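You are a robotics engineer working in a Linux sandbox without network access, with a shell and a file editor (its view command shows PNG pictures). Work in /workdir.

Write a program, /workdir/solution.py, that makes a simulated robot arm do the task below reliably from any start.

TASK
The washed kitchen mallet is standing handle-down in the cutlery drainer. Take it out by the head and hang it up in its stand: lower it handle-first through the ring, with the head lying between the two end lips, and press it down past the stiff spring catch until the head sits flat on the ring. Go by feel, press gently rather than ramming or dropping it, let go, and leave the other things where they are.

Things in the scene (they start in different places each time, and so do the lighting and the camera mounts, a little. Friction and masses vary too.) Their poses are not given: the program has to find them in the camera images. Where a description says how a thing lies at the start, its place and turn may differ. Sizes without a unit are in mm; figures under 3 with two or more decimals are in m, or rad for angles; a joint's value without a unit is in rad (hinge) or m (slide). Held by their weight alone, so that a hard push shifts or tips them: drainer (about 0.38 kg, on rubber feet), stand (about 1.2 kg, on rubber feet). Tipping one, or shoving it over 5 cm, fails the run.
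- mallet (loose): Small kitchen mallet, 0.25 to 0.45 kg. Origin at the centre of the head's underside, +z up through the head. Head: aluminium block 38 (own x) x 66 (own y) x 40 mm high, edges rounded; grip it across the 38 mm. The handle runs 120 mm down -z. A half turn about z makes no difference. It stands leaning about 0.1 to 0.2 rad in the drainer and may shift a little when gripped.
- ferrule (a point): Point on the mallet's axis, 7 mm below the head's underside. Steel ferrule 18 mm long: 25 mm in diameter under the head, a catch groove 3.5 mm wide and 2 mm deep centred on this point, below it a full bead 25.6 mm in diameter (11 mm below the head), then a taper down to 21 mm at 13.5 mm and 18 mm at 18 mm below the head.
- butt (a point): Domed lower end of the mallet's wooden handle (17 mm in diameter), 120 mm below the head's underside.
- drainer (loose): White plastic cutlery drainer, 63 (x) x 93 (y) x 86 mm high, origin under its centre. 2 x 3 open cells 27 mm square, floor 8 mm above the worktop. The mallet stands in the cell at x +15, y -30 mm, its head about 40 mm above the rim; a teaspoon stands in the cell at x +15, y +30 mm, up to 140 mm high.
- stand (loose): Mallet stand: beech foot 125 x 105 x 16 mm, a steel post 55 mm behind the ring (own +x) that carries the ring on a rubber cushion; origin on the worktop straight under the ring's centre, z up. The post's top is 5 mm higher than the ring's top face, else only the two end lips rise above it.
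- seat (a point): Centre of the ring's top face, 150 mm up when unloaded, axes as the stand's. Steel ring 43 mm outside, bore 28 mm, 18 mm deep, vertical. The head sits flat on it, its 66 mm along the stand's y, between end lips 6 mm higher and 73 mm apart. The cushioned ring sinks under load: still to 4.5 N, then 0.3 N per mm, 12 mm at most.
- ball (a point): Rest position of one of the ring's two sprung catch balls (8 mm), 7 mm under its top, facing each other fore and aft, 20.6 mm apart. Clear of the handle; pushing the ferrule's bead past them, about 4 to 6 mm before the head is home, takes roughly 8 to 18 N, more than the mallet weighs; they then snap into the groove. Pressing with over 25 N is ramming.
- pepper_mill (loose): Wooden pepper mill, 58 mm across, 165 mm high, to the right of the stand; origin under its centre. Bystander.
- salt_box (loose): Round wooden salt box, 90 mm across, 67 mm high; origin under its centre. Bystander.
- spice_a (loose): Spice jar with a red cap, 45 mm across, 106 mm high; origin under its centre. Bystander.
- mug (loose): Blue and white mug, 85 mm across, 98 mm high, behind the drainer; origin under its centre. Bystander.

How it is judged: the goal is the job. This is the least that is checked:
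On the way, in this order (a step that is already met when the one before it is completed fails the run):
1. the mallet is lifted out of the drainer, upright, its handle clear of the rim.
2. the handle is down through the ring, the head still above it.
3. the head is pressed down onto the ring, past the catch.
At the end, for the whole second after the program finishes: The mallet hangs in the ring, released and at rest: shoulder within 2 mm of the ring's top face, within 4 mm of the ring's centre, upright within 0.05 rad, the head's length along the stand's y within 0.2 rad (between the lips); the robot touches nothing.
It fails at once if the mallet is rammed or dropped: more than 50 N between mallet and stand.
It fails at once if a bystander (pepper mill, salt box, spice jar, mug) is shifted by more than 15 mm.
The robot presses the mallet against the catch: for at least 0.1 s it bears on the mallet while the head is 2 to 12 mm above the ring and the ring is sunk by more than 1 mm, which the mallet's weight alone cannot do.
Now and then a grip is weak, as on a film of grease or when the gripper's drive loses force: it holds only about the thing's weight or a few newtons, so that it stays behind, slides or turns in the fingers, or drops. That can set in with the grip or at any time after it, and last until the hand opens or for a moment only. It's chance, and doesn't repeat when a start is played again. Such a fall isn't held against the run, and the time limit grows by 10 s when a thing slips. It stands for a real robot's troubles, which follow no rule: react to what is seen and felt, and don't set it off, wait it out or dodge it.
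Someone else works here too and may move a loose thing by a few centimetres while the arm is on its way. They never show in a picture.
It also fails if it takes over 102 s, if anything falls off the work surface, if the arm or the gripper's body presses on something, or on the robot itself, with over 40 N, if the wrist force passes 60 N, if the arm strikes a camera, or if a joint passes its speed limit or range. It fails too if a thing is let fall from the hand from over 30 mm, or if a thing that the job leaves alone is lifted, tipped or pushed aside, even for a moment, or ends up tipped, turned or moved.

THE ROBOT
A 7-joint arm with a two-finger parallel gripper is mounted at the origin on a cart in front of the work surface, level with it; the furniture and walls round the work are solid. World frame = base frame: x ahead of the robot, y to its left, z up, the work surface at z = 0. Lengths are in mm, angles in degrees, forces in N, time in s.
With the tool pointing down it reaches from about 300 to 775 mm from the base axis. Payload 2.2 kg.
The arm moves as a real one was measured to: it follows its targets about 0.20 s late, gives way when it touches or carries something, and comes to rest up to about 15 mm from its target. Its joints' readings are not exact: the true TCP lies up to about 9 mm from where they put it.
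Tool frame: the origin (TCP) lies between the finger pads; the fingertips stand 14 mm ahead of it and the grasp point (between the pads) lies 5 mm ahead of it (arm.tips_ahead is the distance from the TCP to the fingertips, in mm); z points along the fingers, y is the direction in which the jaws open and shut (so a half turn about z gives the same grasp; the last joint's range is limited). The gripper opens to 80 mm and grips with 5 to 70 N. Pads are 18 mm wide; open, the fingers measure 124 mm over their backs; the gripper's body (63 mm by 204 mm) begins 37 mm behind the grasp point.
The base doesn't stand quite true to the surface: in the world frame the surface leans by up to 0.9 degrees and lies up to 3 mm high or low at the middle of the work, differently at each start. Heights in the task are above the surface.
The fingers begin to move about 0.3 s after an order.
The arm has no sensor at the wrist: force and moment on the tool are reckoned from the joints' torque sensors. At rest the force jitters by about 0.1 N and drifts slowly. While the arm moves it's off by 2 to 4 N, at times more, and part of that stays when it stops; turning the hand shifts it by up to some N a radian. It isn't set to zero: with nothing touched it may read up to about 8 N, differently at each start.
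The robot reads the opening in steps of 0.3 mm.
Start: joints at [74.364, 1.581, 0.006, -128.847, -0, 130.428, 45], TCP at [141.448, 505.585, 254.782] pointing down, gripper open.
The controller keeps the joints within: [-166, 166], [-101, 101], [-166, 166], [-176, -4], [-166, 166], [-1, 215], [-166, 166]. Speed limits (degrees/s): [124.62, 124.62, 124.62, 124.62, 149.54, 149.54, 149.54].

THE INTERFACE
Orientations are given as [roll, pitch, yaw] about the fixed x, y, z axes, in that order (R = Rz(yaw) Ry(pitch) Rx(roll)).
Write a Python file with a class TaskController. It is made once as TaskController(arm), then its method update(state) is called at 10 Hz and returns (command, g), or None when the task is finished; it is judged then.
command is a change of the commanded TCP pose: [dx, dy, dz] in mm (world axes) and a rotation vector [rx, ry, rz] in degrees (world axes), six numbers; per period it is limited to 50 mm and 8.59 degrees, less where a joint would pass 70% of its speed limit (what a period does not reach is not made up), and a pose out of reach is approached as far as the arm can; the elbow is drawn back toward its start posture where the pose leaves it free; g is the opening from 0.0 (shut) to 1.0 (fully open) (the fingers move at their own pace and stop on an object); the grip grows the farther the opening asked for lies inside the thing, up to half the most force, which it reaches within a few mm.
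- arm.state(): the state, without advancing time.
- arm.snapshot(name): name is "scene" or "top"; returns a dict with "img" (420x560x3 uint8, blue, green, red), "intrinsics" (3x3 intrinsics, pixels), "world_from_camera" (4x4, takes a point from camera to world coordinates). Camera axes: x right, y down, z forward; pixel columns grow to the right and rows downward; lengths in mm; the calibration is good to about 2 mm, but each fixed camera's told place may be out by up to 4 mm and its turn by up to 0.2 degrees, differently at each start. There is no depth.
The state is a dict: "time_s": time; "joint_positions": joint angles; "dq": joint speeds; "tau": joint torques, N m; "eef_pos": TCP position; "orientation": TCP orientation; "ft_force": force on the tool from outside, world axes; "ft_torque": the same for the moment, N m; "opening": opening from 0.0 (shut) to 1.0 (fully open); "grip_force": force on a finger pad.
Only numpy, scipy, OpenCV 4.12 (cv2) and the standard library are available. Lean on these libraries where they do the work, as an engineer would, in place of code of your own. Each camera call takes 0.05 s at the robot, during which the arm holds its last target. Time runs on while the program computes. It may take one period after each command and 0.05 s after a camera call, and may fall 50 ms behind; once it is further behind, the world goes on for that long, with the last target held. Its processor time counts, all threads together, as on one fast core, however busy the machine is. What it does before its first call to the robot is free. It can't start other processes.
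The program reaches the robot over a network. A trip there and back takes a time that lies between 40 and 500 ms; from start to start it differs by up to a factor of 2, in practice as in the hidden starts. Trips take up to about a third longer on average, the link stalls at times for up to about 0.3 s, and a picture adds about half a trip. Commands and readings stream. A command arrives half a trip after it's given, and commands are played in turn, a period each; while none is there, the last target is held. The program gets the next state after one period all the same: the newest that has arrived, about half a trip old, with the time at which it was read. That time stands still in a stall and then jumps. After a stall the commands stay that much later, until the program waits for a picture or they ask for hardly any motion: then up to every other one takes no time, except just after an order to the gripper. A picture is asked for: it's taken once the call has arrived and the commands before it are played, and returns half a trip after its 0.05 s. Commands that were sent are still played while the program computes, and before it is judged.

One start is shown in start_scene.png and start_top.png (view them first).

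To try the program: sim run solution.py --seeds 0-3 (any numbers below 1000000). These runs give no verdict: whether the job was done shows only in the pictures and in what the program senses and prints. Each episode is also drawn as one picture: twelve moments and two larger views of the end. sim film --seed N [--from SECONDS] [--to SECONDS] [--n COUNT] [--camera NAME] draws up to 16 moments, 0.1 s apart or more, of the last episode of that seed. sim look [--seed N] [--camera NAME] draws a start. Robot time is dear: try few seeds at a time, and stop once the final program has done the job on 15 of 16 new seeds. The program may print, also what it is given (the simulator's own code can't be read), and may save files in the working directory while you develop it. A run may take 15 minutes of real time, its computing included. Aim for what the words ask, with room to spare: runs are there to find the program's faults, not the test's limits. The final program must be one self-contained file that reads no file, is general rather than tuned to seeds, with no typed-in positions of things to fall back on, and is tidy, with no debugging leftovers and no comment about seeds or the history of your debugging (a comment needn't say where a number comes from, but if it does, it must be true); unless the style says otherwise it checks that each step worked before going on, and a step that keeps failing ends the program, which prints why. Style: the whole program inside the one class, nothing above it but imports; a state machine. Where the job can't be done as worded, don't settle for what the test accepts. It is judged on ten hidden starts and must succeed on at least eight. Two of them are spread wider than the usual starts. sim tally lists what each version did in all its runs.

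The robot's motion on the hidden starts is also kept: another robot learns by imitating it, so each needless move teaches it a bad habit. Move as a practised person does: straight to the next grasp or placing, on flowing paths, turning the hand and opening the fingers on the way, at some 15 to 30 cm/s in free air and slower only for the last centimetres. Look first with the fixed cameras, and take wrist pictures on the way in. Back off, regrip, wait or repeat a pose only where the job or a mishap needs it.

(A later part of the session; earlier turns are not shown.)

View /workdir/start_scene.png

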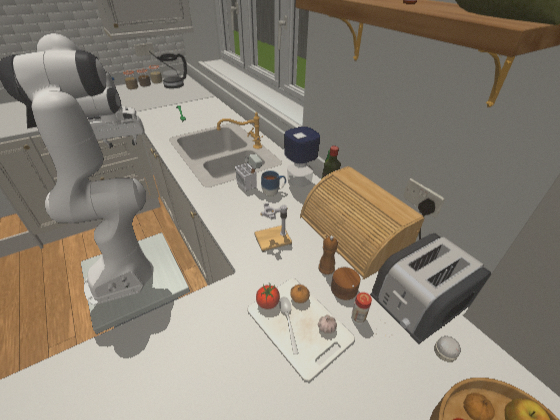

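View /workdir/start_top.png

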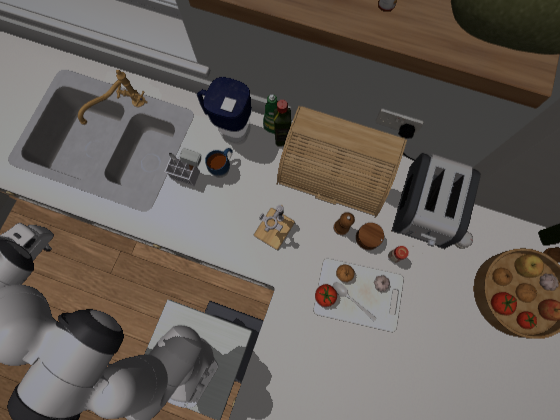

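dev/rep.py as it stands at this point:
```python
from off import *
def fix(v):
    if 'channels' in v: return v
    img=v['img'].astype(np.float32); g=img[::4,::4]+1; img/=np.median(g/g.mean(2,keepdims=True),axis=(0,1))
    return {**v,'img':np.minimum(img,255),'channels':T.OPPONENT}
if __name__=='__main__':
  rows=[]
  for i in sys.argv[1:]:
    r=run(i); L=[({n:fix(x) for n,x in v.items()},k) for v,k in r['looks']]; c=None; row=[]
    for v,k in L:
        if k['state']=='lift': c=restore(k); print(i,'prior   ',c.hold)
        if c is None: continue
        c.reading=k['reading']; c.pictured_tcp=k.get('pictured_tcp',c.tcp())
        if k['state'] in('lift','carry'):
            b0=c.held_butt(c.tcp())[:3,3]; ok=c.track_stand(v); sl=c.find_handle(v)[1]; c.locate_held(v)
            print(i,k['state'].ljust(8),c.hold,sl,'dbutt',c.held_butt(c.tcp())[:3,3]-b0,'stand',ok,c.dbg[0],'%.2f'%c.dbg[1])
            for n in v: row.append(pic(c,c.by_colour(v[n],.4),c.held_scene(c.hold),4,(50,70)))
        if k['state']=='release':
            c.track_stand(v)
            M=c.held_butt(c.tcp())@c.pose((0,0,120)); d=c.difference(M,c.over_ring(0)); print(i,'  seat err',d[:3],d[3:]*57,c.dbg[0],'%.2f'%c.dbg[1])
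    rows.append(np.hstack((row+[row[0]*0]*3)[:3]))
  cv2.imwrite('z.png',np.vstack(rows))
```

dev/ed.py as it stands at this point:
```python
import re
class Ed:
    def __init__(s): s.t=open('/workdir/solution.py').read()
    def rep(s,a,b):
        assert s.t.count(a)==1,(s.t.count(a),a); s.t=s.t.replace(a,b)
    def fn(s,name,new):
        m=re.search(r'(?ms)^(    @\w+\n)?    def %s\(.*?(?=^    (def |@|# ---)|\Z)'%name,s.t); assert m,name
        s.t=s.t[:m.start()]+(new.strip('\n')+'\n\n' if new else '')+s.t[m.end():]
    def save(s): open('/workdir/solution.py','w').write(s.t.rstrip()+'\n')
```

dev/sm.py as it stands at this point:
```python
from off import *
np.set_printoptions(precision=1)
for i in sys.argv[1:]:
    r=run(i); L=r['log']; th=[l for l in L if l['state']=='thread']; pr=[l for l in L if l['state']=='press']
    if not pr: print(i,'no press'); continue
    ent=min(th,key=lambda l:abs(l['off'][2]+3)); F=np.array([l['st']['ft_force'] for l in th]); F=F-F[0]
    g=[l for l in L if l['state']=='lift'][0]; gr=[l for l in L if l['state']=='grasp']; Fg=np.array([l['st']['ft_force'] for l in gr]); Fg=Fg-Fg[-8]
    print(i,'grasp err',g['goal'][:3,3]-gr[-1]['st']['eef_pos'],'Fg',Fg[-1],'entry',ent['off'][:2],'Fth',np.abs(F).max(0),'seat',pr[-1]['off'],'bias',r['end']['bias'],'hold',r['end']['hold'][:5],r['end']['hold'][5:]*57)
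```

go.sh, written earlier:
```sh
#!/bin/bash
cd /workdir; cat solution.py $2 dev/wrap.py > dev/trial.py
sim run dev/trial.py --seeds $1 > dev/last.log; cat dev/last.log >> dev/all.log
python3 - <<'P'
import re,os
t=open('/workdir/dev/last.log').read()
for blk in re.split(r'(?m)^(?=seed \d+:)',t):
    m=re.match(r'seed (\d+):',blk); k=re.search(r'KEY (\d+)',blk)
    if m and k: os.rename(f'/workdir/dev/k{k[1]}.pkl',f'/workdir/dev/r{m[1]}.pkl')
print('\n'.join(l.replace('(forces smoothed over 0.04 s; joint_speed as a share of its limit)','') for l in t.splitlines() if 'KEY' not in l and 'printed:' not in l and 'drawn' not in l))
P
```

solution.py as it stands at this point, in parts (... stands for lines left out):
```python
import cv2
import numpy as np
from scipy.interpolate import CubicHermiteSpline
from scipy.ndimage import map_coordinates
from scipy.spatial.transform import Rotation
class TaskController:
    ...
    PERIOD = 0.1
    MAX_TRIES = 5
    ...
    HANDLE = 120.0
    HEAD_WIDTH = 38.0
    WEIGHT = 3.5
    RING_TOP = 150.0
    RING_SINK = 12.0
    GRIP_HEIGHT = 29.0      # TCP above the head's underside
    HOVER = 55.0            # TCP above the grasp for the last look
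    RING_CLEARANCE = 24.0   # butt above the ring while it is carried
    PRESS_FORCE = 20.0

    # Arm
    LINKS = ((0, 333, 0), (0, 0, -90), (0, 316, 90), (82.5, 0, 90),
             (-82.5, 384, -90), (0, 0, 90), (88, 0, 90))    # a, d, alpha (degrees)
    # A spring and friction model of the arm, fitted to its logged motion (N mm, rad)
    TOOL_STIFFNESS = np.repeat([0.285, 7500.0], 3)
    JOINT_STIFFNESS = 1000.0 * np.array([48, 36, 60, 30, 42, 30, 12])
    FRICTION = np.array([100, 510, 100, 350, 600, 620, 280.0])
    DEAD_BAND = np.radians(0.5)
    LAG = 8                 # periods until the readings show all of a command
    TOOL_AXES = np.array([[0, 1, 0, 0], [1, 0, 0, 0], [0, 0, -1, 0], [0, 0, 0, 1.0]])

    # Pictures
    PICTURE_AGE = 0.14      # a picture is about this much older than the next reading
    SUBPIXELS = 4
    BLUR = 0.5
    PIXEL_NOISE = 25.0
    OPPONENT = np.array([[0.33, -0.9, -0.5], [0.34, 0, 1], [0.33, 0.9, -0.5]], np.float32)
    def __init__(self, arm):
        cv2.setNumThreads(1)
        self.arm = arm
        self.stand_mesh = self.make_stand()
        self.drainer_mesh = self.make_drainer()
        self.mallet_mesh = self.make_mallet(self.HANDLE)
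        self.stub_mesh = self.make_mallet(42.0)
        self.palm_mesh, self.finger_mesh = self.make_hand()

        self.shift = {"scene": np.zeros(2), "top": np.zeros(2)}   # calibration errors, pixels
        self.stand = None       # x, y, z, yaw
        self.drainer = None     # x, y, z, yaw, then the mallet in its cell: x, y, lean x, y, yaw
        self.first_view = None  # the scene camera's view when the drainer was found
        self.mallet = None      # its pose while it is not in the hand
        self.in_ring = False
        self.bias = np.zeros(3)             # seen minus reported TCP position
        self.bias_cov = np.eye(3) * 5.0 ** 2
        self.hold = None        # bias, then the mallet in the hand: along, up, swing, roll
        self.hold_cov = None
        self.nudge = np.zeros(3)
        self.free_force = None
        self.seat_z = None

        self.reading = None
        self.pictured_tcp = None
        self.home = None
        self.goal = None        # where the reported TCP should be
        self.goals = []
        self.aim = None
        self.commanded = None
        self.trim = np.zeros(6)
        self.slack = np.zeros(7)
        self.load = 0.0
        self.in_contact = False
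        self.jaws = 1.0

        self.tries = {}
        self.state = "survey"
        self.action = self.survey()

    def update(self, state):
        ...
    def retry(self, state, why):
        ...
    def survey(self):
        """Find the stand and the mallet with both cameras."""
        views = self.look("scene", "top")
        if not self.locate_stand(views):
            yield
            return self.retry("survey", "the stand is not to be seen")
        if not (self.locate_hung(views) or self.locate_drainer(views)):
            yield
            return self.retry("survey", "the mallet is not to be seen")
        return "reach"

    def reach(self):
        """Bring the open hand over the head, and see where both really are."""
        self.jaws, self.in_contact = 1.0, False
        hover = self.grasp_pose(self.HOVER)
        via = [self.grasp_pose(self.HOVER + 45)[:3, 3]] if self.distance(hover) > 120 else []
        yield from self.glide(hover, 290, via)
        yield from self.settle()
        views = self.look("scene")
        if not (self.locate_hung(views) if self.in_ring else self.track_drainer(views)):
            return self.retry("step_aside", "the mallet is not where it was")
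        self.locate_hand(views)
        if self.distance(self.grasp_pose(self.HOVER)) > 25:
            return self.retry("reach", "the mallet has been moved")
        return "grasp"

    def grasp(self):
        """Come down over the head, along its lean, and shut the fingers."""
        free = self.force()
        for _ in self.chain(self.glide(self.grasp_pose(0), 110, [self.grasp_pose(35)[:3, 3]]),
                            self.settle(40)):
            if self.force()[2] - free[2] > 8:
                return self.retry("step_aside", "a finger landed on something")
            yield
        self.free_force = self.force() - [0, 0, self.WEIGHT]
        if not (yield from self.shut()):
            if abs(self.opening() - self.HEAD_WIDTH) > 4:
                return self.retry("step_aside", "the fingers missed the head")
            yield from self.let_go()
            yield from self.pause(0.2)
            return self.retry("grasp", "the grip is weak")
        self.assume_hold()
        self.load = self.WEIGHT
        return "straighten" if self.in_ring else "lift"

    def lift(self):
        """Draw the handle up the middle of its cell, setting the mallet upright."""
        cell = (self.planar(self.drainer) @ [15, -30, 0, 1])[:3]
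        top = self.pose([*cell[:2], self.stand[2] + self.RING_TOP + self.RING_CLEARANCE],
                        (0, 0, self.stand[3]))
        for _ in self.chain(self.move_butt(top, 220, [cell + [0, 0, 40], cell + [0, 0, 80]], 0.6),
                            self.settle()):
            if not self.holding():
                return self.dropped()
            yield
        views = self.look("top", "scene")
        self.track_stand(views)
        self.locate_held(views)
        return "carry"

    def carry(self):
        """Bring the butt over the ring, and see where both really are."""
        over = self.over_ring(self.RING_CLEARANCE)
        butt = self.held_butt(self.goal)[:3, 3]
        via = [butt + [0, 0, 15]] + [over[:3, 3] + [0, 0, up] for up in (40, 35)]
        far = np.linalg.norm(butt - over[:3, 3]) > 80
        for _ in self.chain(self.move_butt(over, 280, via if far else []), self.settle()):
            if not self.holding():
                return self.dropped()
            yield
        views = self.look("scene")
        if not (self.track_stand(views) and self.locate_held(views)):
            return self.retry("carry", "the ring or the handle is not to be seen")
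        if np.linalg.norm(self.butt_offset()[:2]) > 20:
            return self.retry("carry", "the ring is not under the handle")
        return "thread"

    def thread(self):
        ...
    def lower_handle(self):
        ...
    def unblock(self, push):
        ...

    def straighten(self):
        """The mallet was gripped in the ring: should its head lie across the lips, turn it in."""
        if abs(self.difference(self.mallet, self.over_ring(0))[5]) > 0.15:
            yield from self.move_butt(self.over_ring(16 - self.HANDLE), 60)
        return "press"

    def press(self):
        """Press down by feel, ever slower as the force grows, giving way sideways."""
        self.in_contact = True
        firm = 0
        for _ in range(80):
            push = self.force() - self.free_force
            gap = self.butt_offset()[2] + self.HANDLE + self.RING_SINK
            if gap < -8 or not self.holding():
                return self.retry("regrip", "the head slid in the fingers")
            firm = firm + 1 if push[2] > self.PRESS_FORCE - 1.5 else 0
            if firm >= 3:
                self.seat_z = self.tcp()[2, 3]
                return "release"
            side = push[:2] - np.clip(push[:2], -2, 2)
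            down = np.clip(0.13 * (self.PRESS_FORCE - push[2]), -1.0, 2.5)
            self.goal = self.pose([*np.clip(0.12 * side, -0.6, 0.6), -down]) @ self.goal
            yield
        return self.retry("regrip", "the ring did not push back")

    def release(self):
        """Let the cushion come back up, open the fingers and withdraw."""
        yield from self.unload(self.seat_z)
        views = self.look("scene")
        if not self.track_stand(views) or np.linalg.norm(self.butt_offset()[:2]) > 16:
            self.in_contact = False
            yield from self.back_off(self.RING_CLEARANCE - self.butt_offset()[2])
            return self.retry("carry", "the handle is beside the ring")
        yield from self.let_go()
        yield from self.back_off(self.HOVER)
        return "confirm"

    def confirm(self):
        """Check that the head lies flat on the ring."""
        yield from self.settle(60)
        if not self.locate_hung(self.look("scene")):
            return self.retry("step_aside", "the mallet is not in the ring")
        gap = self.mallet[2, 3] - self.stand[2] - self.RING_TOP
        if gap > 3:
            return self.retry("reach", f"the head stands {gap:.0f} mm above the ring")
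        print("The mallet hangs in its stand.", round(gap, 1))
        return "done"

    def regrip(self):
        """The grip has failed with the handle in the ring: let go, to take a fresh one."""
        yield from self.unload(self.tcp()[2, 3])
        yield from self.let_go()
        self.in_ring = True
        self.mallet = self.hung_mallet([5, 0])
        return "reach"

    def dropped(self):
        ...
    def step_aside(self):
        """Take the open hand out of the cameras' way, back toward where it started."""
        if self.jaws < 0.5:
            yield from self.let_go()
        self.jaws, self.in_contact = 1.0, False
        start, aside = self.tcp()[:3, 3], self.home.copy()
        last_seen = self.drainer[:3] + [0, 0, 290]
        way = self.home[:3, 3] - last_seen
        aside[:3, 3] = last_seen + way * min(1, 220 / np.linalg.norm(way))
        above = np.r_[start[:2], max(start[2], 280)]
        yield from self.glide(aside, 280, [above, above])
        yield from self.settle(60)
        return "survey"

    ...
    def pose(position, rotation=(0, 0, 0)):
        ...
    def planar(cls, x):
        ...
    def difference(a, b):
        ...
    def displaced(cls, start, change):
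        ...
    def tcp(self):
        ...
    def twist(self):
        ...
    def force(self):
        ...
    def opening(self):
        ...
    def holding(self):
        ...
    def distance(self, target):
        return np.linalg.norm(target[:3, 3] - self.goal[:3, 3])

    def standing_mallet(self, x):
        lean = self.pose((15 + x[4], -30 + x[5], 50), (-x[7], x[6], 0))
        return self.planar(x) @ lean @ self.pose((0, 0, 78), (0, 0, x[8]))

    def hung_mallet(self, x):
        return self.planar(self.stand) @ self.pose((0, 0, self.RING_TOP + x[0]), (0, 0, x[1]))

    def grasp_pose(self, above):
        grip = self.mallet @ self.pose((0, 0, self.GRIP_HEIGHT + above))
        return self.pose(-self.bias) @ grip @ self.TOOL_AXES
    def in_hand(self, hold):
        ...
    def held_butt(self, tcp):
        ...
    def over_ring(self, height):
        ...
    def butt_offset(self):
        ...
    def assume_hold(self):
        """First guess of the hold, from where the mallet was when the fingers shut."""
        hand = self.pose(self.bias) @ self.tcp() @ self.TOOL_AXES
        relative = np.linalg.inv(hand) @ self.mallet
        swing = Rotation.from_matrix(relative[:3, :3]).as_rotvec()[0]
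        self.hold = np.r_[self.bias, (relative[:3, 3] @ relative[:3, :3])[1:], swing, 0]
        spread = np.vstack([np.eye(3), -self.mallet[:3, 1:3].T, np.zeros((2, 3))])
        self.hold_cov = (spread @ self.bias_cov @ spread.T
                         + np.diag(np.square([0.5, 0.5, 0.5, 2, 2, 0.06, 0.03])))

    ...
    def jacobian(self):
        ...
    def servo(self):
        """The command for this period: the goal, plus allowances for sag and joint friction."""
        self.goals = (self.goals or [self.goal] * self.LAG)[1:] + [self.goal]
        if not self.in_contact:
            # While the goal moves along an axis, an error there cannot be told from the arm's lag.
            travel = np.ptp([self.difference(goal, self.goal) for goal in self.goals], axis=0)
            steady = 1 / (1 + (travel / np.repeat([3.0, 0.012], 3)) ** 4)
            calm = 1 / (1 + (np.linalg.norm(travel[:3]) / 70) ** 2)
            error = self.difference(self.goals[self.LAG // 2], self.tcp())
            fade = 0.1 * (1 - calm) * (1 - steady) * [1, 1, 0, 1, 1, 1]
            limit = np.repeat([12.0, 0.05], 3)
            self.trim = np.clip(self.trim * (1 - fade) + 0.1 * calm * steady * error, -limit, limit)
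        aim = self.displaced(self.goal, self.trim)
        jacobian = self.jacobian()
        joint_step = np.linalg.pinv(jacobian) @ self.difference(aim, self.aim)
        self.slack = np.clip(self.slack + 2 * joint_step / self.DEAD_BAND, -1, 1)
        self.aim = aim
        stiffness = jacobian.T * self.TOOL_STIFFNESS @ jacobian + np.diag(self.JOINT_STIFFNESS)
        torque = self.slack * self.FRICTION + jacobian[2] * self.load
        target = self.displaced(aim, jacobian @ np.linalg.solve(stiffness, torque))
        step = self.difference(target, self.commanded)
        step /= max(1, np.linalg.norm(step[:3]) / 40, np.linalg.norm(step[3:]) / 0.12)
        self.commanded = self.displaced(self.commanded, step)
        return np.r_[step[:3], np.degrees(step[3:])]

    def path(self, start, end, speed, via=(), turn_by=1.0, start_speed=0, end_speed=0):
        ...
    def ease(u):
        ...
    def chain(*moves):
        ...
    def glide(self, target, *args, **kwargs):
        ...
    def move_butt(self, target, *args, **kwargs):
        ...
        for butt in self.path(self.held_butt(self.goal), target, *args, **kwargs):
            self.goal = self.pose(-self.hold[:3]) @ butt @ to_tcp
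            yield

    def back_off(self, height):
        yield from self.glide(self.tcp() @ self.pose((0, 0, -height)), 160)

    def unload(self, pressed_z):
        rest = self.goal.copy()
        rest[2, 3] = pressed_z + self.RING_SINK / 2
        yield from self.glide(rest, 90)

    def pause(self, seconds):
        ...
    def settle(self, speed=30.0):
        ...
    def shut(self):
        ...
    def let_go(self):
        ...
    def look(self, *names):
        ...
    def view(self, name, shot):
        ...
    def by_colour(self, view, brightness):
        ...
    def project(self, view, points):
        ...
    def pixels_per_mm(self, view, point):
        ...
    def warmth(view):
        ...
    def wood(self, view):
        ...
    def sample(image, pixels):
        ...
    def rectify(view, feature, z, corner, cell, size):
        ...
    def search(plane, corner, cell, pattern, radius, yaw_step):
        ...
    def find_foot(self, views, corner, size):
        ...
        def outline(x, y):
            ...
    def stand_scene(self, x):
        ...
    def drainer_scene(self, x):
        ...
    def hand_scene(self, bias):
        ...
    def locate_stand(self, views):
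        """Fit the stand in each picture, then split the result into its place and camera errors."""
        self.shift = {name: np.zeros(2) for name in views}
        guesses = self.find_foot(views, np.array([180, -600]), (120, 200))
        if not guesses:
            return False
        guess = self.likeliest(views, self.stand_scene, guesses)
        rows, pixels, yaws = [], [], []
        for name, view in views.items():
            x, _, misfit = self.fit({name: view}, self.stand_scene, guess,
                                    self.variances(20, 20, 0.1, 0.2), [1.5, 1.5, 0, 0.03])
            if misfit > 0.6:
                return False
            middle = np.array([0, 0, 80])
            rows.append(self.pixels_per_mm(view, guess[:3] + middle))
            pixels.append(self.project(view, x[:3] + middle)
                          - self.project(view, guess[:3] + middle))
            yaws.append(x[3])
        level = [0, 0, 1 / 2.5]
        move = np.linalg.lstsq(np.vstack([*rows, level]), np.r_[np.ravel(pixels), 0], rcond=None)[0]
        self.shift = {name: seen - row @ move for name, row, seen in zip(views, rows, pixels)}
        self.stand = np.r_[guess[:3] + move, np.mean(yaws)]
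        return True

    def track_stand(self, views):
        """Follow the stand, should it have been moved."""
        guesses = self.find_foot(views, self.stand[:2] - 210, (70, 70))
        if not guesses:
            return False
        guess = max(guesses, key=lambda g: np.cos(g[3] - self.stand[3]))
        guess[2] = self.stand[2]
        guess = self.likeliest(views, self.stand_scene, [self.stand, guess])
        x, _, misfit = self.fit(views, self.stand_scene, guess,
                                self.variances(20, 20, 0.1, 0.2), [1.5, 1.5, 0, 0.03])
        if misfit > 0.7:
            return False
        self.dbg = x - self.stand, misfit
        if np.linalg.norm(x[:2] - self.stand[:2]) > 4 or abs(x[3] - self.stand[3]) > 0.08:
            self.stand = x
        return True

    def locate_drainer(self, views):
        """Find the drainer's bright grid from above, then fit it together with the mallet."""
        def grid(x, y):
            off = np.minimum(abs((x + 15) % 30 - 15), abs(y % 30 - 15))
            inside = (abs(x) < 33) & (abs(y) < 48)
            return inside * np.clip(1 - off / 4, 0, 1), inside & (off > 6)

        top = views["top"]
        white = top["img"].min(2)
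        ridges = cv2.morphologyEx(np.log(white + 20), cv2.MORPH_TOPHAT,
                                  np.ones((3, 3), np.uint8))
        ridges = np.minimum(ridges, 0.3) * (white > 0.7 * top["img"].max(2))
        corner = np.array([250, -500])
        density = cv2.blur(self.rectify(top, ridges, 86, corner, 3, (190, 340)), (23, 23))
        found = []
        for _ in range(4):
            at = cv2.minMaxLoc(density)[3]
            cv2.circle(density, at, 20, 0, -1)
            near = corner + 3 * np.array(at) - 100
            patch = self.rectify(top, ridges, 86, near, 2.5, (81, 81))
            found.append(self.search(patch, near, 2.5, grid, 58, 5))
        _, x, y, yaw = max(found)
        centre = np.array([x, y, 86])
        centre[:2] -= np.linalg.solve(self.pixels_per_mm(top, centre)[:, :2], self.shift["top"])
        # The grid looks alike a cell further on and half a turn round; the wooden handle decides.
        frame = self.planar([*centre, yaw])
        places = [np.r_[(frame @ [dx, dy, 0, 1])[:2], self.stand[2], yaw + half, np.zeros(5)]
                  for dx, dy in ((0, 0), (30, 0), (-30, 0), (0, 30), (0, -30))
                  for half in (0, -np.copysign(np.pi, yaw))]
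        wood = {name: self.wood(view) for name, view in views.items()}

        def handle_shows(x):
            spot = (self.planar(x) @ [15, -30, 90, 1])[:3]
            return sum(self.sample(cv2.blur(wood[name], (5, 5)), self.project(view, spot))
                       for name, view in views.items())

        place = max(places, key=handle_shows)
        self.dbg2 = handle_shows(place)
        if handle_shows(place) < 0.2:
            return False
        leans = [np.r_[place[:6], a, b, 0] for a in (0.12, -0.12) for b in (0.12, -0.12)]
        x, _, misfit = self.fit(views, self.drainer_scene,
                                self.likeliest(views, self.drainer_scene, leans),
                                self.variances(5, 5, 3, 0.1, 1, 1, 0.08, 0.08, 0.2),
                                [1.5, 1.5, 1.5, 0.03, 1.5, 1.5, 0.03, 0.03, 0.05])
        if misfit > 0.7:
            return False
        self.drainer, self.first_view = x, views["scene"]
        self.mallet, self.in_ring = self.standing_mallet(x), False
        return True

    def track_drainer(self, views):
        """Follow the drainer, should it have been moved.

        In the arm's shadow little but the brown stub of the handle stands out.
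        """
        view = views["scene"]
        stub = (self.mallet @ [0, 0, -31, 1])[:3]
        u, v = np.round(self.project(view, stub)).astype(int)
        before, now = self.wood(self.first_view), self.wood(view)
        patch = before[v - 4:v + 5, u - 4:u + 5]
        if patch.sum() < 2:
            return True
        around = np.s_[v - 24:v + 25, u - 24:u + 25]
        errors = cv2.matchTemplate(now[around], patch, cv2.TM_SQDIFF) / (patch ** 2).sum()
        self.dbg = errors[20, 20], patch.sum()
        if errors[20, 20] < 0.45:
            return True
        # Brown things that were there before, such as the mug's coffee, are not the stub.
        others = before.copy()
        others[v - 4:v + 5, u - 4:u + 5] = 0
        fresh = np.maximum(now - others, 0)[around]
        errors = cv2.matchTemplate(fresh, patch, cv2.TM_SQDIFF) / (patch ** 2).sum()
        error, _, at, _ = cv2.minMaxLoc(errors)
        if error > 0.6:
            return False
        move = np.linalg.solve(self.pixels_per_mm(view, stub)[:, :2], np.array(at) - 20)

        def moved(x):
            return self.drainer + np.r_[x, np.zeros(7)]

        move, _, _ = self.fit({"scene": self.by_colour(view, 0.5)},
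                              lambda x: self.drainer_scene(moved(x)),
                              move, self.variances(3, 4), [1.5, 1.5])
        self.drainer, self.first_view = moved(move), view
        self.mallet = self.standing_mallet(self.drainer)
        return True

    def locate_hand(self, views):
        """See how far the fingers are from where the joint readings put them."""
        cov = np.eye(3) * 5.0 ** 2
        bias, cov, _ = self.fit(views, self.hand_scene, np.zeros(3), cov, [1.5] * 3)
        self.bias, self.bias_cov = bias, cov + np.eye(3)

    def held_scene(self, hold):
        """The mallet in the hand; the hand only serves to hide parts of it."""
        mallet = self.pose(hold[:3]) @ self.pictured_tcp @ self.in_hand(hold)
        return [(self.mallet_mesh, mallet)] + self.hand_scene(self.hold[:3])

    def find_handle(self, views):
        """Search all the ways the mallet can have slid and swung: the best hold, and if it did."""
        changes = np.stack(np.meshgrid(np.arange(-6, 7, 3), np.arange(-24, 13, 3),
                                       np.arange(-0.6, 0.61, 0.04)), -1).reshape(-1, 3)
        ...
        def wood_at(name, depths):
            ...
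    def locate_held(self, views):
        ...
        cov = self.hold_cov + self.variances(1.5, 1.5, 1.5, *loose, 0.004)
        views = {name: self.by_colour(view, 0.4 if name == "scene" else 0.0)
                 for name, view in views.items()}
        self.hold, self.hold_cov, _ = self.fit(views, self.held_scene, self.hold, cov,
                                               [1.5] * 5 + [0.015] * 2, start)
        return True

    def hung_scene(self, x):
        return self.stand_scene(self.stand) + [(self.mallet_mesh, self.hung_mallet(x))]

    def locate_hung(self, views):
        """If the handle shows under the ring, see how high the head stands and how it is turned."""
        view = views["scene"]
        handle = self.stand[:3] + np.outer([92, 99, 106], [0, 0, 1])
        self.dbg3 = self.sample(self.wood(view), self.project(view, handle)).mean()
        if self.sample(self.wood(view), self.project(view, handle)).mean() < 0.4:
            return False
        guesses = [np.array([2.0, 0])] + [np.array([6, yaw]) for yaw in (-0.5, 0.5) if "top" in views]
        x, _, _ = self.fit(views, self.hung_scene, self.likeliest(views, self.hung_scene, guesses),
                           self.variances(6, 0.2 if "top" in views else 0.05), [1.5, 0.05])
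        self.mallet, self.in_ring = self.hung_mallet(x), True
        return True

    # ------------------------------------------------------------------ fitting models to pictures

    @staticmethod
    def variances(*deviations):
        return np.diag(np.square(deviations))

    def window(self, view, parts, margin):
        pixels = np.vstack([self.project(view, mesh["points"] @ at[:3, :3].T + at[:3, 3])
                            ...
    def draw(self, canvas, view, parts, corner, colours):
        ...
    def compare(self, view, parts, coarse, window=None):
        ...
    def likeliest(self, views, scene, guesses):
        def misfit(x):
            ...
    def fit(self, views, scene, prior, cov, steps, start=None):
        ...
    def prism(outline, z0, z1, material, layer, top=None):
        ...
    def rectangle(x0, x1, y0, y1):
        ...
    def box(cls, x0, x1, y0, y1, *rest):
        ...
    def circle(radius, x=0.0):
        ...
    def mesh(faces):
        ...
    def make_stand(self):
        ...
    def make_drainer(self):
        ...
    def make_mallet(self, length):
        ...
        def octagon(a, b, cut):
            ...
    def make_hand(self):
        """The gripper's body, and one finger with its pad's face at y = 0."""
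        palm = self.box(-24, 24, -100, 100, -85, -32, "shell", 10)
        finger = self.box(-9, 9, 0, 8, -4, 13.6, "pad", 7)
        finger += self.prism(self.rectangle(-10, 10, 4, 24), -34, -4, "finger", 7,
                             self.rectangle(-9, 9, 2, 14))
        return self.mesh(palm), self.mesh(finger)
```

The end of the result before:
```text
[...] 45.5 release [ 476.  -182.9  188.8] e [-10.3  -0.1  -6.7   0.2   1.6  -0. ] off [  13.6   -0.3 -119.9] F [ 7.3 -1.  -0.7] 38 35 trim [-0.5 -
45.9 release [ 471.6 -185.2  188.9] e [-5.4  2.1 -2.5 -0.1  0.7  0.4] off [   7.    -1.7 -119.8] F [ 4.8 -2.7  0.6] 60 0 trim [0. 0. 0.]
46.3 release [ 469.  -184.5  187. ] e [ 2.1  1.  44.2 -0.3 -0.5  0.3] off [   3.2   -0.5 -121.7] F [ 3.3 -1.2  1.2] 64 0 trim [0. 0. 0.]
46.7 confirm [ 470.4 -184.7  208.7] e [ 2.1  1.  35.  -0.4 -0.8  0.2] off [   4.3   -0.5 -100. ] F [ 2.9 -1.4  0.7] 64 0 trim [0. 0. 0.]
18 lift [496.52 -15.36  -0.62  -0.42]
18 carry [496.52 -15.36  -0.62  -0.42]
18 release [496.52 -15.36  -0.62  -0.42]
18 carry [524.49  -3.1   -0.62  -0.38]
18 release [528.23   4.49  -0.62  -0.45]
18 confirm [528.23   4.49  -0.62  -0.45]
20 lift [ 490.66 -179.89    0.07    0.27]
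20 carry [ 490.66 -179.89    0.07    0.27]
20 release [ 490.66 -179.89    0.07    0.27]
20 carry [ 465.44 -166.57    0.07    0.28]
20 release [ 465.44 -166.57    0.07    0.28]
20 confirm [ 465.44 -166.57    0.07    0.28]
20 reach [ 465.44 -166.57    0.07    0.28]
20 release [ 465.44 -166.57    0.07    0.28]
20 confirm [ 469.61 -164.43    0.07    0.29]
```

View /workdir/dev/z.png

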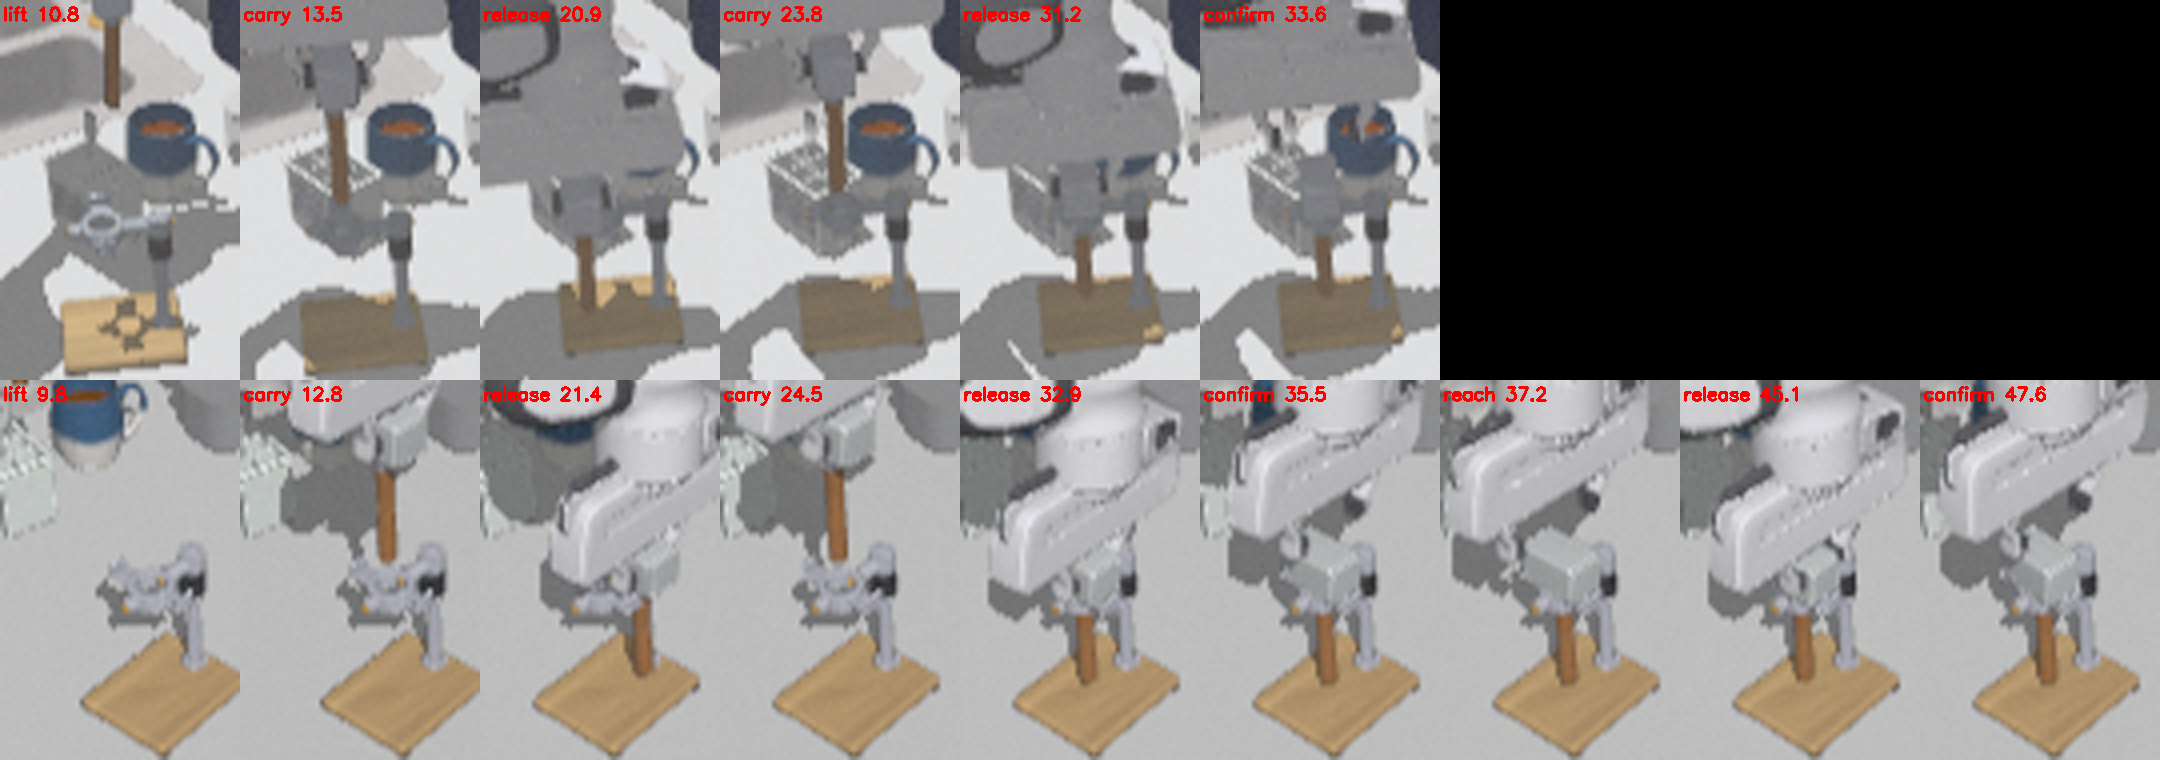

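```bash
cd /workdir/dev; cat > hg.py <<'E'
from rep import *
D=[]
for i in list(range(7,21)):
    r=run(i)
    for v,k in r['looks']:
        if k['state']=='confirm' and 'pictured_tcp' in k: D.append((i,v,k,r['end']))
out=[]
for i,v,k,end in D:
    c=restore(k); o=[]
    def sc(x,hand=False):
        S=c.planar(c.stand+np.r_[x[2:4],0,x[4]]); p=[(c.stand_mesh,S),(c.mallet_mesh,S@c.pose((0,0,150+x[0]),(0,0,x[1])))]
        return p+(c.hand_scene(c.hold[:3]) if hand else [])
    for lum,free,hand in((None,0,0),(None,1,0),(None,1,1),(.5,1,0),(.5,1,1),(1,1,1)):
        vv={'scene':v['scene'] if lum is None else c.by_colour(v['scene'],lum)}
        x,_,_=c.fit(vv,lambda x:sc(x,hand),np.r_[2.,0,0,0,0],c.variances(6,.05,3,3,.03),[1.5,.05,1.5*free,1.5*free,.03*free]); o.append(x[0])
    out.append(o); print(i,np.array(o))
print(np.mean(out,0),np.std(out,0))
# hand: pads only against pads and body
for i,v,k,end in D:
    c=restore(k); A=c.pixels_per_mm(v['scene'],c.tcp()[:3,3]); n=np.linalg.norm(A,axis=1); b0=c.hold[:3]
    b1=c.fit(v,c.hand_scene,b0,np.eye(3)*25,[1.5]*3)[0]
    b2=c.fit(v,lambda b:c.hand_scene(b0)[:1]+c.hand_scene(b)[1:],b0,np.eye(3)*25,[1.5]*3)[0]
    b3=c.fit(v,lambda b:c.hand_scene(b)[:1]+c.hand_scene(b2)[1:],b0,np.eye(3)*25,[1.5]*3)[0]
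    print(i,A@b0/n,A@b1/n,A@b2/n,A@b3/n)
E
python3 hg.py
```

```text
7 [-1.91 -1.82 -1.92 -2.5  -2.51 -2.25]
8 [-0.09  0.72 -0.04  1.93  1.76  1.99]
9 [-1.47 -0.17  0.1   1.36  1.79  0.18]
10 [1.36 1.46 1.61 2.17 2.12 1.65]
11 [ 0.02 -0.67 -0.5   0.1   0.12 -0.11]
12 [ 0.09 -0.23 -0.02 -0.43 -0.21 -0.5 ]
13 [ 2.28  2.25  2.07 13.25 14.58  1.77]
14 [0.84 1.51 1.58 2.49 2.77 2.26]
15 [1.03 0.84 0.88 1.04 1.45 0.88]
16 [-0.58  0.04 -0.18 -0.47 -0.61 -0.37]
17 [-1.3  -1.42 -1.36 -1.8  -2.1  -1.86]
18 [-1.89 -1.52 -1.46 -2.32 -1.96 -2.14]
19 [0.71 1.01 1.18 0.75 0.86 1.  ]
20 [4.54 2.18 2.36 3.76 3.8  3.15]
20 [0.7  0.34 0.15 3.42 3.31 2.95]
[0.29 0.3  0.3  1.52 1.68 0.57] [1.64 1.25 1.26 3.65 3.93 1.71]
7 [-3.96 -3.16] [-6.79 -1.87] [-3.96  1.35] [-8.65 -1.61]
8 [-5.37 -5.85] [-3.46 -5.81] [-3.98  0.46] [ 0.09 -8.96]
9 [-7.7  -4.96] [-7.13 -6.64] [-6.07 -1.29] [-6.69 -7.45]
10 [-7.06 -6.07] [-7.16 -6.35] [-5.98 -1.76] [-7.08 -6.62]
11 [-9.92 -2.53] [-9.78 -5.69] [-9.34 -0.36] [-8.96 -5.71]
12 [-3.25  1.03] [-7.31 -3.7 ] [-5.42  0.68] [-5.04 -4.28]
13 [-6.49 -2.11] [-7.9  -5.89] [-6.41 -1.58] [-7.51 -6.46]
14 [-10.01  -1.74] [-9.46 -3.84] [-9.54 -0.97] [-7.26 -6.32]
15 [-4.87 -5.8 ] [-5.81 -6.07] [-6.19 -0.58] [-4.82 -6.19]
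16 [-5.37 -1.58] [-9.3  -1.58] [-6.44  1.68] [-9.47 -2.06]
17 [-6.44 -4.05] [-10.54  -2.21] [-9.67  0.93] [-6.1  -4.17]
18 [-4.84  0.08] [-7.57 -1.45] [-6.76  1.89] [-7.21 -2.15]
19 [-8.59 -3.97] [-8.9  -5.12] [-8.5  -0.47] [-9.95 -5.3 ]
20 [-3.95 -4.36] [-8.05 -0.65] [-6.03  1.18] [-9.69 -1.55]
20 [-6.63 -4.07] [-8.09 -4.04] [-6.28  0.66] [-8.29 -3.98]
```

```bash
cd /workdir/dev; cat > pm.py <<'E'
from rep import *
from scipy.optimize import minimize
D=[]
for i in list(range(7,21)):
    for v,k in run(i)['looks']:
        if k['state']=='confirm' and 'pictured_tcp' in k:
            c=restore(k); b0=c.hold[:3]; b=c.fit(v,lambda b:c.hand_scene(b0)[:1]+c.hand_scene(b)[1:],b0,np.eye(3)*25,[1.5]*3)[0]; D.append((c,v['scene'],b))
def palm(p):
    a,b,z0,A,B,z1=p
    return c.mesh(c.prism(c.rectangle(-A,A,-B,B),z1,z0,'shell',10,c.rectangle(-a,a,-b,b))[2:]+c.box(-A,A,-B,B,-85,z1,'shell',10)[1:])
def cost(p):
    m=palm(p); t=0
    for c,v,b in D:
        c.palm_mesh=m; r=c.compare(v,c.hand_scene(b),False); t+=r['cost']/r['near'].sum()
    return t
p=np.array([16,92,-33,22,102,-45.]); best=cost(p)
for st in(3,3,1.5,1.5,.7):
    for j in (0,1,2,3,4,5):
        for sg in(1,-1):
            while True:
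                q=p.copy(); q[j]+=sg*st
                if q[0]>=q[3] or q[1]>=q[4] or q[5]>q[2]-3: break
                f=cost(q)
                if f<best: best,p=f,q
                else: break
    print(p,best)
for c,v,b in D:
    c.palm_mesh=palm(p); A=c.pixels_per_mm(v,c.tcp()[:3,3]); n=np.linalg.norm(A,axis=1)
    print(A@(c.fit({'scene':v},c.hand_scene,np.zeros(3),np.eye(3)*25,[1.5]*3)[0]-b)/n,end=' ')
E
python3 pm.py
```

```text
[ 19.  89. -33.  22.  96. -39.] 6.25905002485965
[ 19.  92. -33.  22.  96. -39.] 6.256171408854589
[ 19.   92.  -33.   20.5  96.  -39. ] 6.2145306325799
[ 17.5  93.5 -33.   19.   97.5 -39. ] 6.068166706860247
[ 17.5  94.2 -33.   17.6  97.5 -40.4] 6.000285126988286
[-0.09  1.43] [ 0.25 -0.63] [ 0.77 -0.46] [0.59 0.42] [-0.06  0.5 ] [0.24 0.45] [1.22 0.83] [ 0.92 -1.04] [ 0.23 -0.24] [1.6 0.9] [1.9  1.35] [1.39 1.01] [0.27 0.28] [ 0.32 -0.97] [ 0.41 -0.61]
```

```bash
cd /workdir/dev; cat > st.py <<'E'
from rep import *
res={}
for i in [4,5,6,7,8,9,10,11,12,14,15,17,19,13,16]:
    r=run(i)
    for v,k in r['looks']:
        if k['state'] not in('carry','release'): continue
        c=restore(k); c.pictured_tcp=k.get('pictured_tcp',c.tcp()); v=fix(v['scene']); S=c.stand.copy()
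        g=max(c.find_foot({'scene':v},S[:2]-190,(70,70)),key=lambda g:np.cos(g[3]-S[3])); g[2]=S[2]
        res.setdefault((k['state'],'coarse'),[]).append((g-S)[[0,1,3]])
        ex=c.held_scene(c.hold)[:1]
        img=v['img']; lg={**v,'img':(np.log(img+10)-2.3)*78}
        for name,vv,extra in(('plain',v,[]),('mallet',v,ex),('col',c.by_colour(v,.5),ex),('log',lg,ex),('logcol',c.by_colour(lg,.5),ex),('logcol1',c.by_colour(lg,1),ex)):
            x=c.fit({'scene':vv},lambda x:c.stand_scene(x)+extra,g,c.variances(20,20,.1,.2),[1.5,1.5,0,.03])[0]
            res.setdefault((k['state'],name),[]).append((x-S)[[0,1,3]])
for k,a in res.items(): a=np.array(a); print(k,a.mean(0),a.std(0),np.abs(a).max(0))
E
python3 st.py
```

```text
('carry', 'coarse') [-2.31 -6.26  0.01] [2.03 3.14 0.05] [ 7.88 11.46  0.1 ]
('carry', 'plain') [-0.26 -0.4  -0.  ] [0.4  0.68 0.01] [1.08 1.86 0.02]
('carry', 'mallet') [-0.3 -0.5 -0. ] [0.39 0.9  0.01] [0.96 2.97 0.02]
('carry', 'col') [-1.3  -2.9   0.01] [0.68 1.8  0.01] [2.52 6.62 0.03]
('carry', 'log') [-0.1   0.08 -0.  ] [0.43 0.62 0.01] [1.11 1.49 0.02]
('carry', 'logcol') [-1.57 -3.15  0.01] [0.8  1.89 0.01] [2.99 7.53 0.03]
('carry', 'logcol1') [-0.84 -1.38  0.01] [0.77 1.36 0.01] [2.42 3.9  0.03]
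('release', 'coarse') [-1.86 -6.46 -0.01] [2.6  2.93 0.04] [ 7.88 11.46  0.09]
('release', 'plain') [-0.77 -0.94 -0.  ] [1.02 1.63 0.01] [3.41 5.59 0.02]
('release', 'mallet') [-0.49 -0.65 -0.  ] [0.85 1.22 0.01] [2.5  3.83 0.02]
('release', 'col') [-1.29 -2.74  0.01] [1.12 2.63 0.01] [2.99 6.5  0.03]
('release', 'log') [-0.34 -0.18 -0.  ] [0.95 1.39 0.01] [2.55 3.76 0.01]
('release', 'logcol') [-1.46 -2.89  0.01] [1.01 2.51 0.01] [2.93 6.23 0.02]
('release', 'logcol1') [-0.66 -1.01  0.01] [1.04 1.93 0.01] [2.87 5.07 0.03]
```

```bash
cd /workdir/dev; python3 - <<'E'
from ed import *
e=Ed()
e.rep("self.box(-24, 24, -100, 100, -85, -32,","self.box(-18, 18, -97, 97, -85, -33,")
e.rep("jacobian[2] * self.load","jacobian[2] * (self.load + self.DROOP)")
e.rep("    DEAD_BAND = np.radians(0.5)\n","    DEAD_BAND = np.radians(0.5)\n    DROOP = 1.1             # the empty hand hangs as if it carried this weight\n")
e.fn('reach','''
    def reach(self):
        """Bring the open hand over the head, and see where both really are."""
        self.jaws, self.in_contact = 1.0, False
        hover = self.grasp_pose(self.HOVER)
        via = [self.grasp_pose(self.HOVER + 45)[:3, 3]] if self.distance(hover) > 120 else []
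        yield from self.glide(hover, 290, via)
        yield from self.pause(0.1)
        views = self.look("scene")
        if not (self.locate_hung(views) if self.in_ring else self.track_drainer(views)):
            return self.retry("step_aside", "the mallet is not where it was")
        if not self.in_ring:
            self.locate_hand(views)
        if self.distance(self.grasp_pose(self.HOVER)) > 30:
            return self.retry("reach", "the mallet has been moved")
        return "grasp"
''')
e.rep('''        for _ in self.chain(self.glide(self.grasp_pose(0), 110, [self.grasp_pose(35)[:3, 3]]),
                            self.settle(40)):
''','''        grip = self.grasp_pose(0)
        via = [self.grasp_pose(self.HOVER - 15)[:3, 3]] if self.distance(grip) > 40 else []
        for _ in self.chain(self.glide(grip, 120, via), self.pause(0.2)):
''')
e.rep("self.free_force = self.force() - [0, 0, self.WEIGHT]","self.free_force = free - [0, 0, self.WEIGHT]")
e.rep('''        for _ in self.chain(self.move_butt(top, 220, [cell + [0, 0, 40], cell + [0, 0, 80]], 0.6),
                            self.settle()):
''','''        for _ in self.move_butt(top, 220, [cell + [0, 0, 40], cell + [0, 0, 80]], turn_by=0.6):
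''')
e.rep('''        views = self.look("top", "scene")
        self.track_stand(views)
''','''        views = self.look("top", "scene")
        if not self.holding():
            return self.dropped()
        self.track_stand(views)
''')
e.rep("via if far else []), self.settle()):","via if far else []), self.pause(0.2)):")
e.rep('''        views = self.look("scene")
        if not (self.track_stand(views) and''','''        views = self.look("scene")
        if not self.holding():
            return self.dropped()
        if not (self.track_stand(views) and''')
e.rep('''        yield from self.settle(60)
        if not self.locate_hung(self.look("scene")):
            return self.retry("step_aside", "the mallet is not in the ring")
        gap = self.mallet[2, 3] - self.stand[2] - self.RING_TOP
        if gap > 3:
            return self.retry("reach", f"the head stands {gap:.0f} mm above the ring")
        print("The mallet hangs in its stand.", round(gap, 1))
''','''        yield
        if not self.locate_hung(self.look("scene")):
            return self.retry("step_aside", "the mallet is not in the ring")
        seen_gap = self.mallet[2, 3] - self.stand[2] - self.RING_TOP
        if seen_gap > 2.5 and seen_gap + self.felt_gap > 7:
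            self.press_force = self.FIRM_PRESS
            return self.retry("reach", "the head has not gone past the catch")
        print("The mallet hangs in its stand.", round(seen_gap, 1), round(self.felt_gap, 1))
''')
e.rep("        yield from self.settle(60)\n","        yield from self.pause(0.2)\n")
e.fn('settle','')
e.rep("    PRESS_FORCE = 20.0\n","    GENTLE_PRESS = 20.0\n    FIRM_PRESS = 22.5\n")
e.rep("        self.seat_z = None\n","        self.press_force = self.GENTLE_PRESS\n        self.felt_gap = None    # head above the sunken ring, by the arm's position\n")
e.fn('press','''
    def press(self):
        """Press down by feel, ever slower as the force grows, giving way sideways."""
        self.in_contact = True
        given = np.zeros(2)
        firm = 0
        for _ in range(80):
            push = self.force() - self.free_force
            self.felt_gap = self.butt_offset()[2] + self.HANDLE + self.RING_SINK
            if self.felt_gap < -7 or not self.holding():
                return self.retry("regrip", "the head slid in the fingers")
            firm = firm + 1 if push[2] > self.press_force - 1.5 else 0
            if firm >= 3:
                return "release"
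            side = np.clip(given + 0.12 * (push[:2] - np.clip(push[:2], -2, 2)), -4, 4) - given
            given += side
            down = np.clip(0.14 * (self.press_force - push[2]), -1.0, 2.6)
            self.goal = self.pose([*side, -down]) @ self.goal
            yield
        return self.retry("regrip", "the ring did not push back")
''')
e.rep("self.unload(self.seat_z)","self.unload()");e.rep("self.unload(self.tcp()[2, 3])","self.unload()")
e.rep("def unload(self, pressed_z):","def unload(self):");e.rep("pressed_z + self","self.tcp()[2, 3] + self")
e.rep("start, aside = self.tcp()[:3, 3], self.home.copy()","start, aside = self.goal[:3, 3], self.home.copy()")
e.rep("        self.hold = np.r_[self.bias,","        self.nudge = np.zeros(3)\n        self.hold = np.r_[self.bias,")
e.rep("        self.dbg = x - self.stand, misfit\n","")
e.rep("> 0.08:\n            self.stand = x","> 0.08:\n            self.stand, self.nudge = x, np.zeros(3)")
e.rep("self.stand[:2] - 210, (70, 70)","self.stand[:2] - 200, (70, 70)")
e.rep("        self.dbg2 = handle_shows(place)\n","");e.rep("        self.dbg = errors[20, 20], patch.sum()\n","")
e.fn('locate_hand','''
    def locate_hand(self, views):
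        """See how far the fingers are from where the joint readings put them."""
        def scene(bias):
            return self.hand_scene(bias) + [(self.stub_mesh, self.mallet)]

        bias, cov, _ = self.fit(views, scene, np.zeros(3), self.variances(5, 5, 5), [1.5] * 3)
        if np.linalg.norm(bias) < 17:
            self.bias, self.bias_cov = bias, cov + np.eye(3)
''')
e.rep("        return True\n\n    def hung_scene","        self.bias = self.hold[:3]\n        return True\n\n    def hung_scene")
e.fn('hung_scene','''
    def hung_scene(self, x):
        """The mallet at height x[0] and yaw x[1] in the stand, which has crept by x[2:]."""
        creep = self.pose([*x[2:], 0])
        return [(self.stand_mesh, creep @ self.planar(self.stand)),
                (self.mallet_mesh, creep @ self.hung_mallet(*x[:2]))]
''')
e.fn('locate_hung','''
    def locate_hung(self, views):
        """If the handle shows under the ring, see how high the head stands and how it is turned."""
        view = views["scene"]
        handle = self.stand[:3] + np.outer([92, 99, 106], [0, 0, 1])
        if self.sample(self.wood(view), self.project(view, handle)).mean() < 0.3:
            return False
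        guesses = [np.array([2.0, yaw, 0, 0]) for yaw in (0, 0.4, -0.4, 0.8, -0.8)]
        guess = self.likeliest(views, self.hung_scene, guesses) if "top" in views else guesses[0]
        x, _, _ = self.fit(views, self.hung_scene, guess,
                           self.variances(6, 0.2 if "top" in views else 0.03, 3, 3),
                           [1.5, 0.05, 1.5, 1.5])
        self.stand = self.stand + [*x[2:], 0, 0]
        self.mallet, self.in_ring = self.hung_mallet(*x[:2]), True
        return True
''')
e.rep("def hung_mallet(self, x):","def hung_mallet(self, height, yaw):")
e.rep("self.RING_TOP + x[0]), (0, 0, x[1]))","self.RING_TOP + height), (0, 0, yaw))")
e.rep("self.hung_mallet([5, 0])","self.hung_mallet(5, 0)")
e.save()
E
cat > slip.tpl <<'E'

_B0=TaskController
class TaskController(_B0):
    n=0; over=False
    def update(s,st):
        r=super().update(st)
        if r is None or s.over: return r
        mode='MODE'; z=s.butt_offset()[2] if s.hold is not None else 0
        on={'A':s.state=='lift','B':s.state=='press','C':s.state=='thread' and z<-30,'D':s.state=='carry' and np.linalg.norm(s.butt_offset()[:2])<150 if s.hold is not None else False,'E':s.state=='carry' and st['eef_pos'][1]<100}[mode]
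        if on or s.n:
            s.n+=1
            if s.jaws>.5 or s.n>{'A':12,'B':999,'C':5,'D':1,'E':4}[mode]: s.over=True; return r
            return r[0],{'A':.478,'B':.466,'C':.5,'D':.472,'E':.52}[mode]
        return r
E
for m in A:21 B:22 C:23 D:24; do sed "s/MODE/${m%:*}/" slip.tpl > slip.py; echo "== $m"; ./go.sh ${m#*:}-${m#*:} dev/slip.py; done; python3 sm.py 21 22 23 24
```

```text
== A:21
seed 21: ran (16.89 s, 0.98 s of it while the program computed)
  peaks : {'wrist_N': 4.34, 'joint_speed': 0.59}
    reach@0.5 grasp@3.6 lift@6.0 carry@7.9 Trying again: the mallet slipped from the hand.
    step_aside@8.4 survey@12.1 Trying again: the mallet is not to be seen.
    Trying again: the mallet is not to be seen.
    Trying again: the mallet is not to be seen.
    Trying again: the mallet is not to be seen.
    Giving up: the mallet is not to be seen, 5 times.
    done@15.4 
1 run
== B:22
seed 22: ran (21.68 s, 0.86 s of it while the program computed)
  peaks : {'wrist_N': 17.27, 'joint_speed': 0.35}
    reach@0.5 grasp@3.6 lift@6.1 carry@8.1 thread@10.5 press@13.7 release@17.0 confirm@19.8 The mallet hangs in its stand. 1.5 2.3
    done@20.2 
1 run
== C:23
seed 23: ran (34.16 s, 1.64 s of it while the program computed)
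  peaks : {'wrist_N': 17.96, 'joint_speed': 0.41}; upsets: ['stand was moved 27 mm at 12.7 s']
    reach@0.5 grasp@3.6 lift@5.9 carry@7.9 thread@11.3 Trying again: the handle did not enter the ring.
    carry@14.9 Trying again: the ring is not under the handle.
    thread@17.3 press@20.4 Trying again: the head slid in the fingers.
    regrip@21.3 reach@23.2 grasp@24.2 press@26.6 release@29.5 confirm@32.3 The mallet hangs in its stand. 0.3 0.8
    done@32.7 
1 run
== D:24
seed 24: ran (33.77 s, 1.1 s of it while the program computed)
  peaks : {'wrist_N': 19.61, 'joint_speed': 0.32}; upsets: ['stand was moved 35 mm at 12.7 s']
    reach@0.6 grasp@3.9 lift@6.3 carry@8.3 thread@10.8 press@14.1 release@17.6 Trying again: the handle is beside the ring.
    carry@20.6 thread@21.9 press@25.3 release@28.7 confirm@31.8 The mallet hangs in its stand. -2.0 0.4
    done@32.3 
1 run
21 no press
22 grasp err [-1.7 -1.5  3.2] Fg [-1.  -1.2  0.8] entry [ 1.6 -0.6] Fth [2.2 2.7 1.1] seat [   0.2   -1.9 -129.7] bias [-7.4 -2.2 -6.6] hold [ -7.4  -2.2  -6.6  -3.4 -24.8] [-0.2  1.5]
23 grasp err [116.8 428.5 -25.6] Fg [-1.8 -0.2  0.1] entry [1.3 0.4] Fth [ 6.   3.6 17.9] seat [   2.2   -0.9 -131.3] bias [-5.1  0.1 -4.4] hold [ -5.1   0.1  -4.4   0.2 -27.1] [0. 0.]
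24 grasp err [-2.4 -0.7  3.1] Fg [ 0.6 -1.6 -0.1] entry [-2.2 -1.8] Fth [1.8 3.2 1.5] seat [   1.5   -0.3 -131.6] bias [-8.4  5.3 -1.4] hold [ -8.4   5.3  -1.4  -1.3 -24.4] [ 2.3 -1.6]
```

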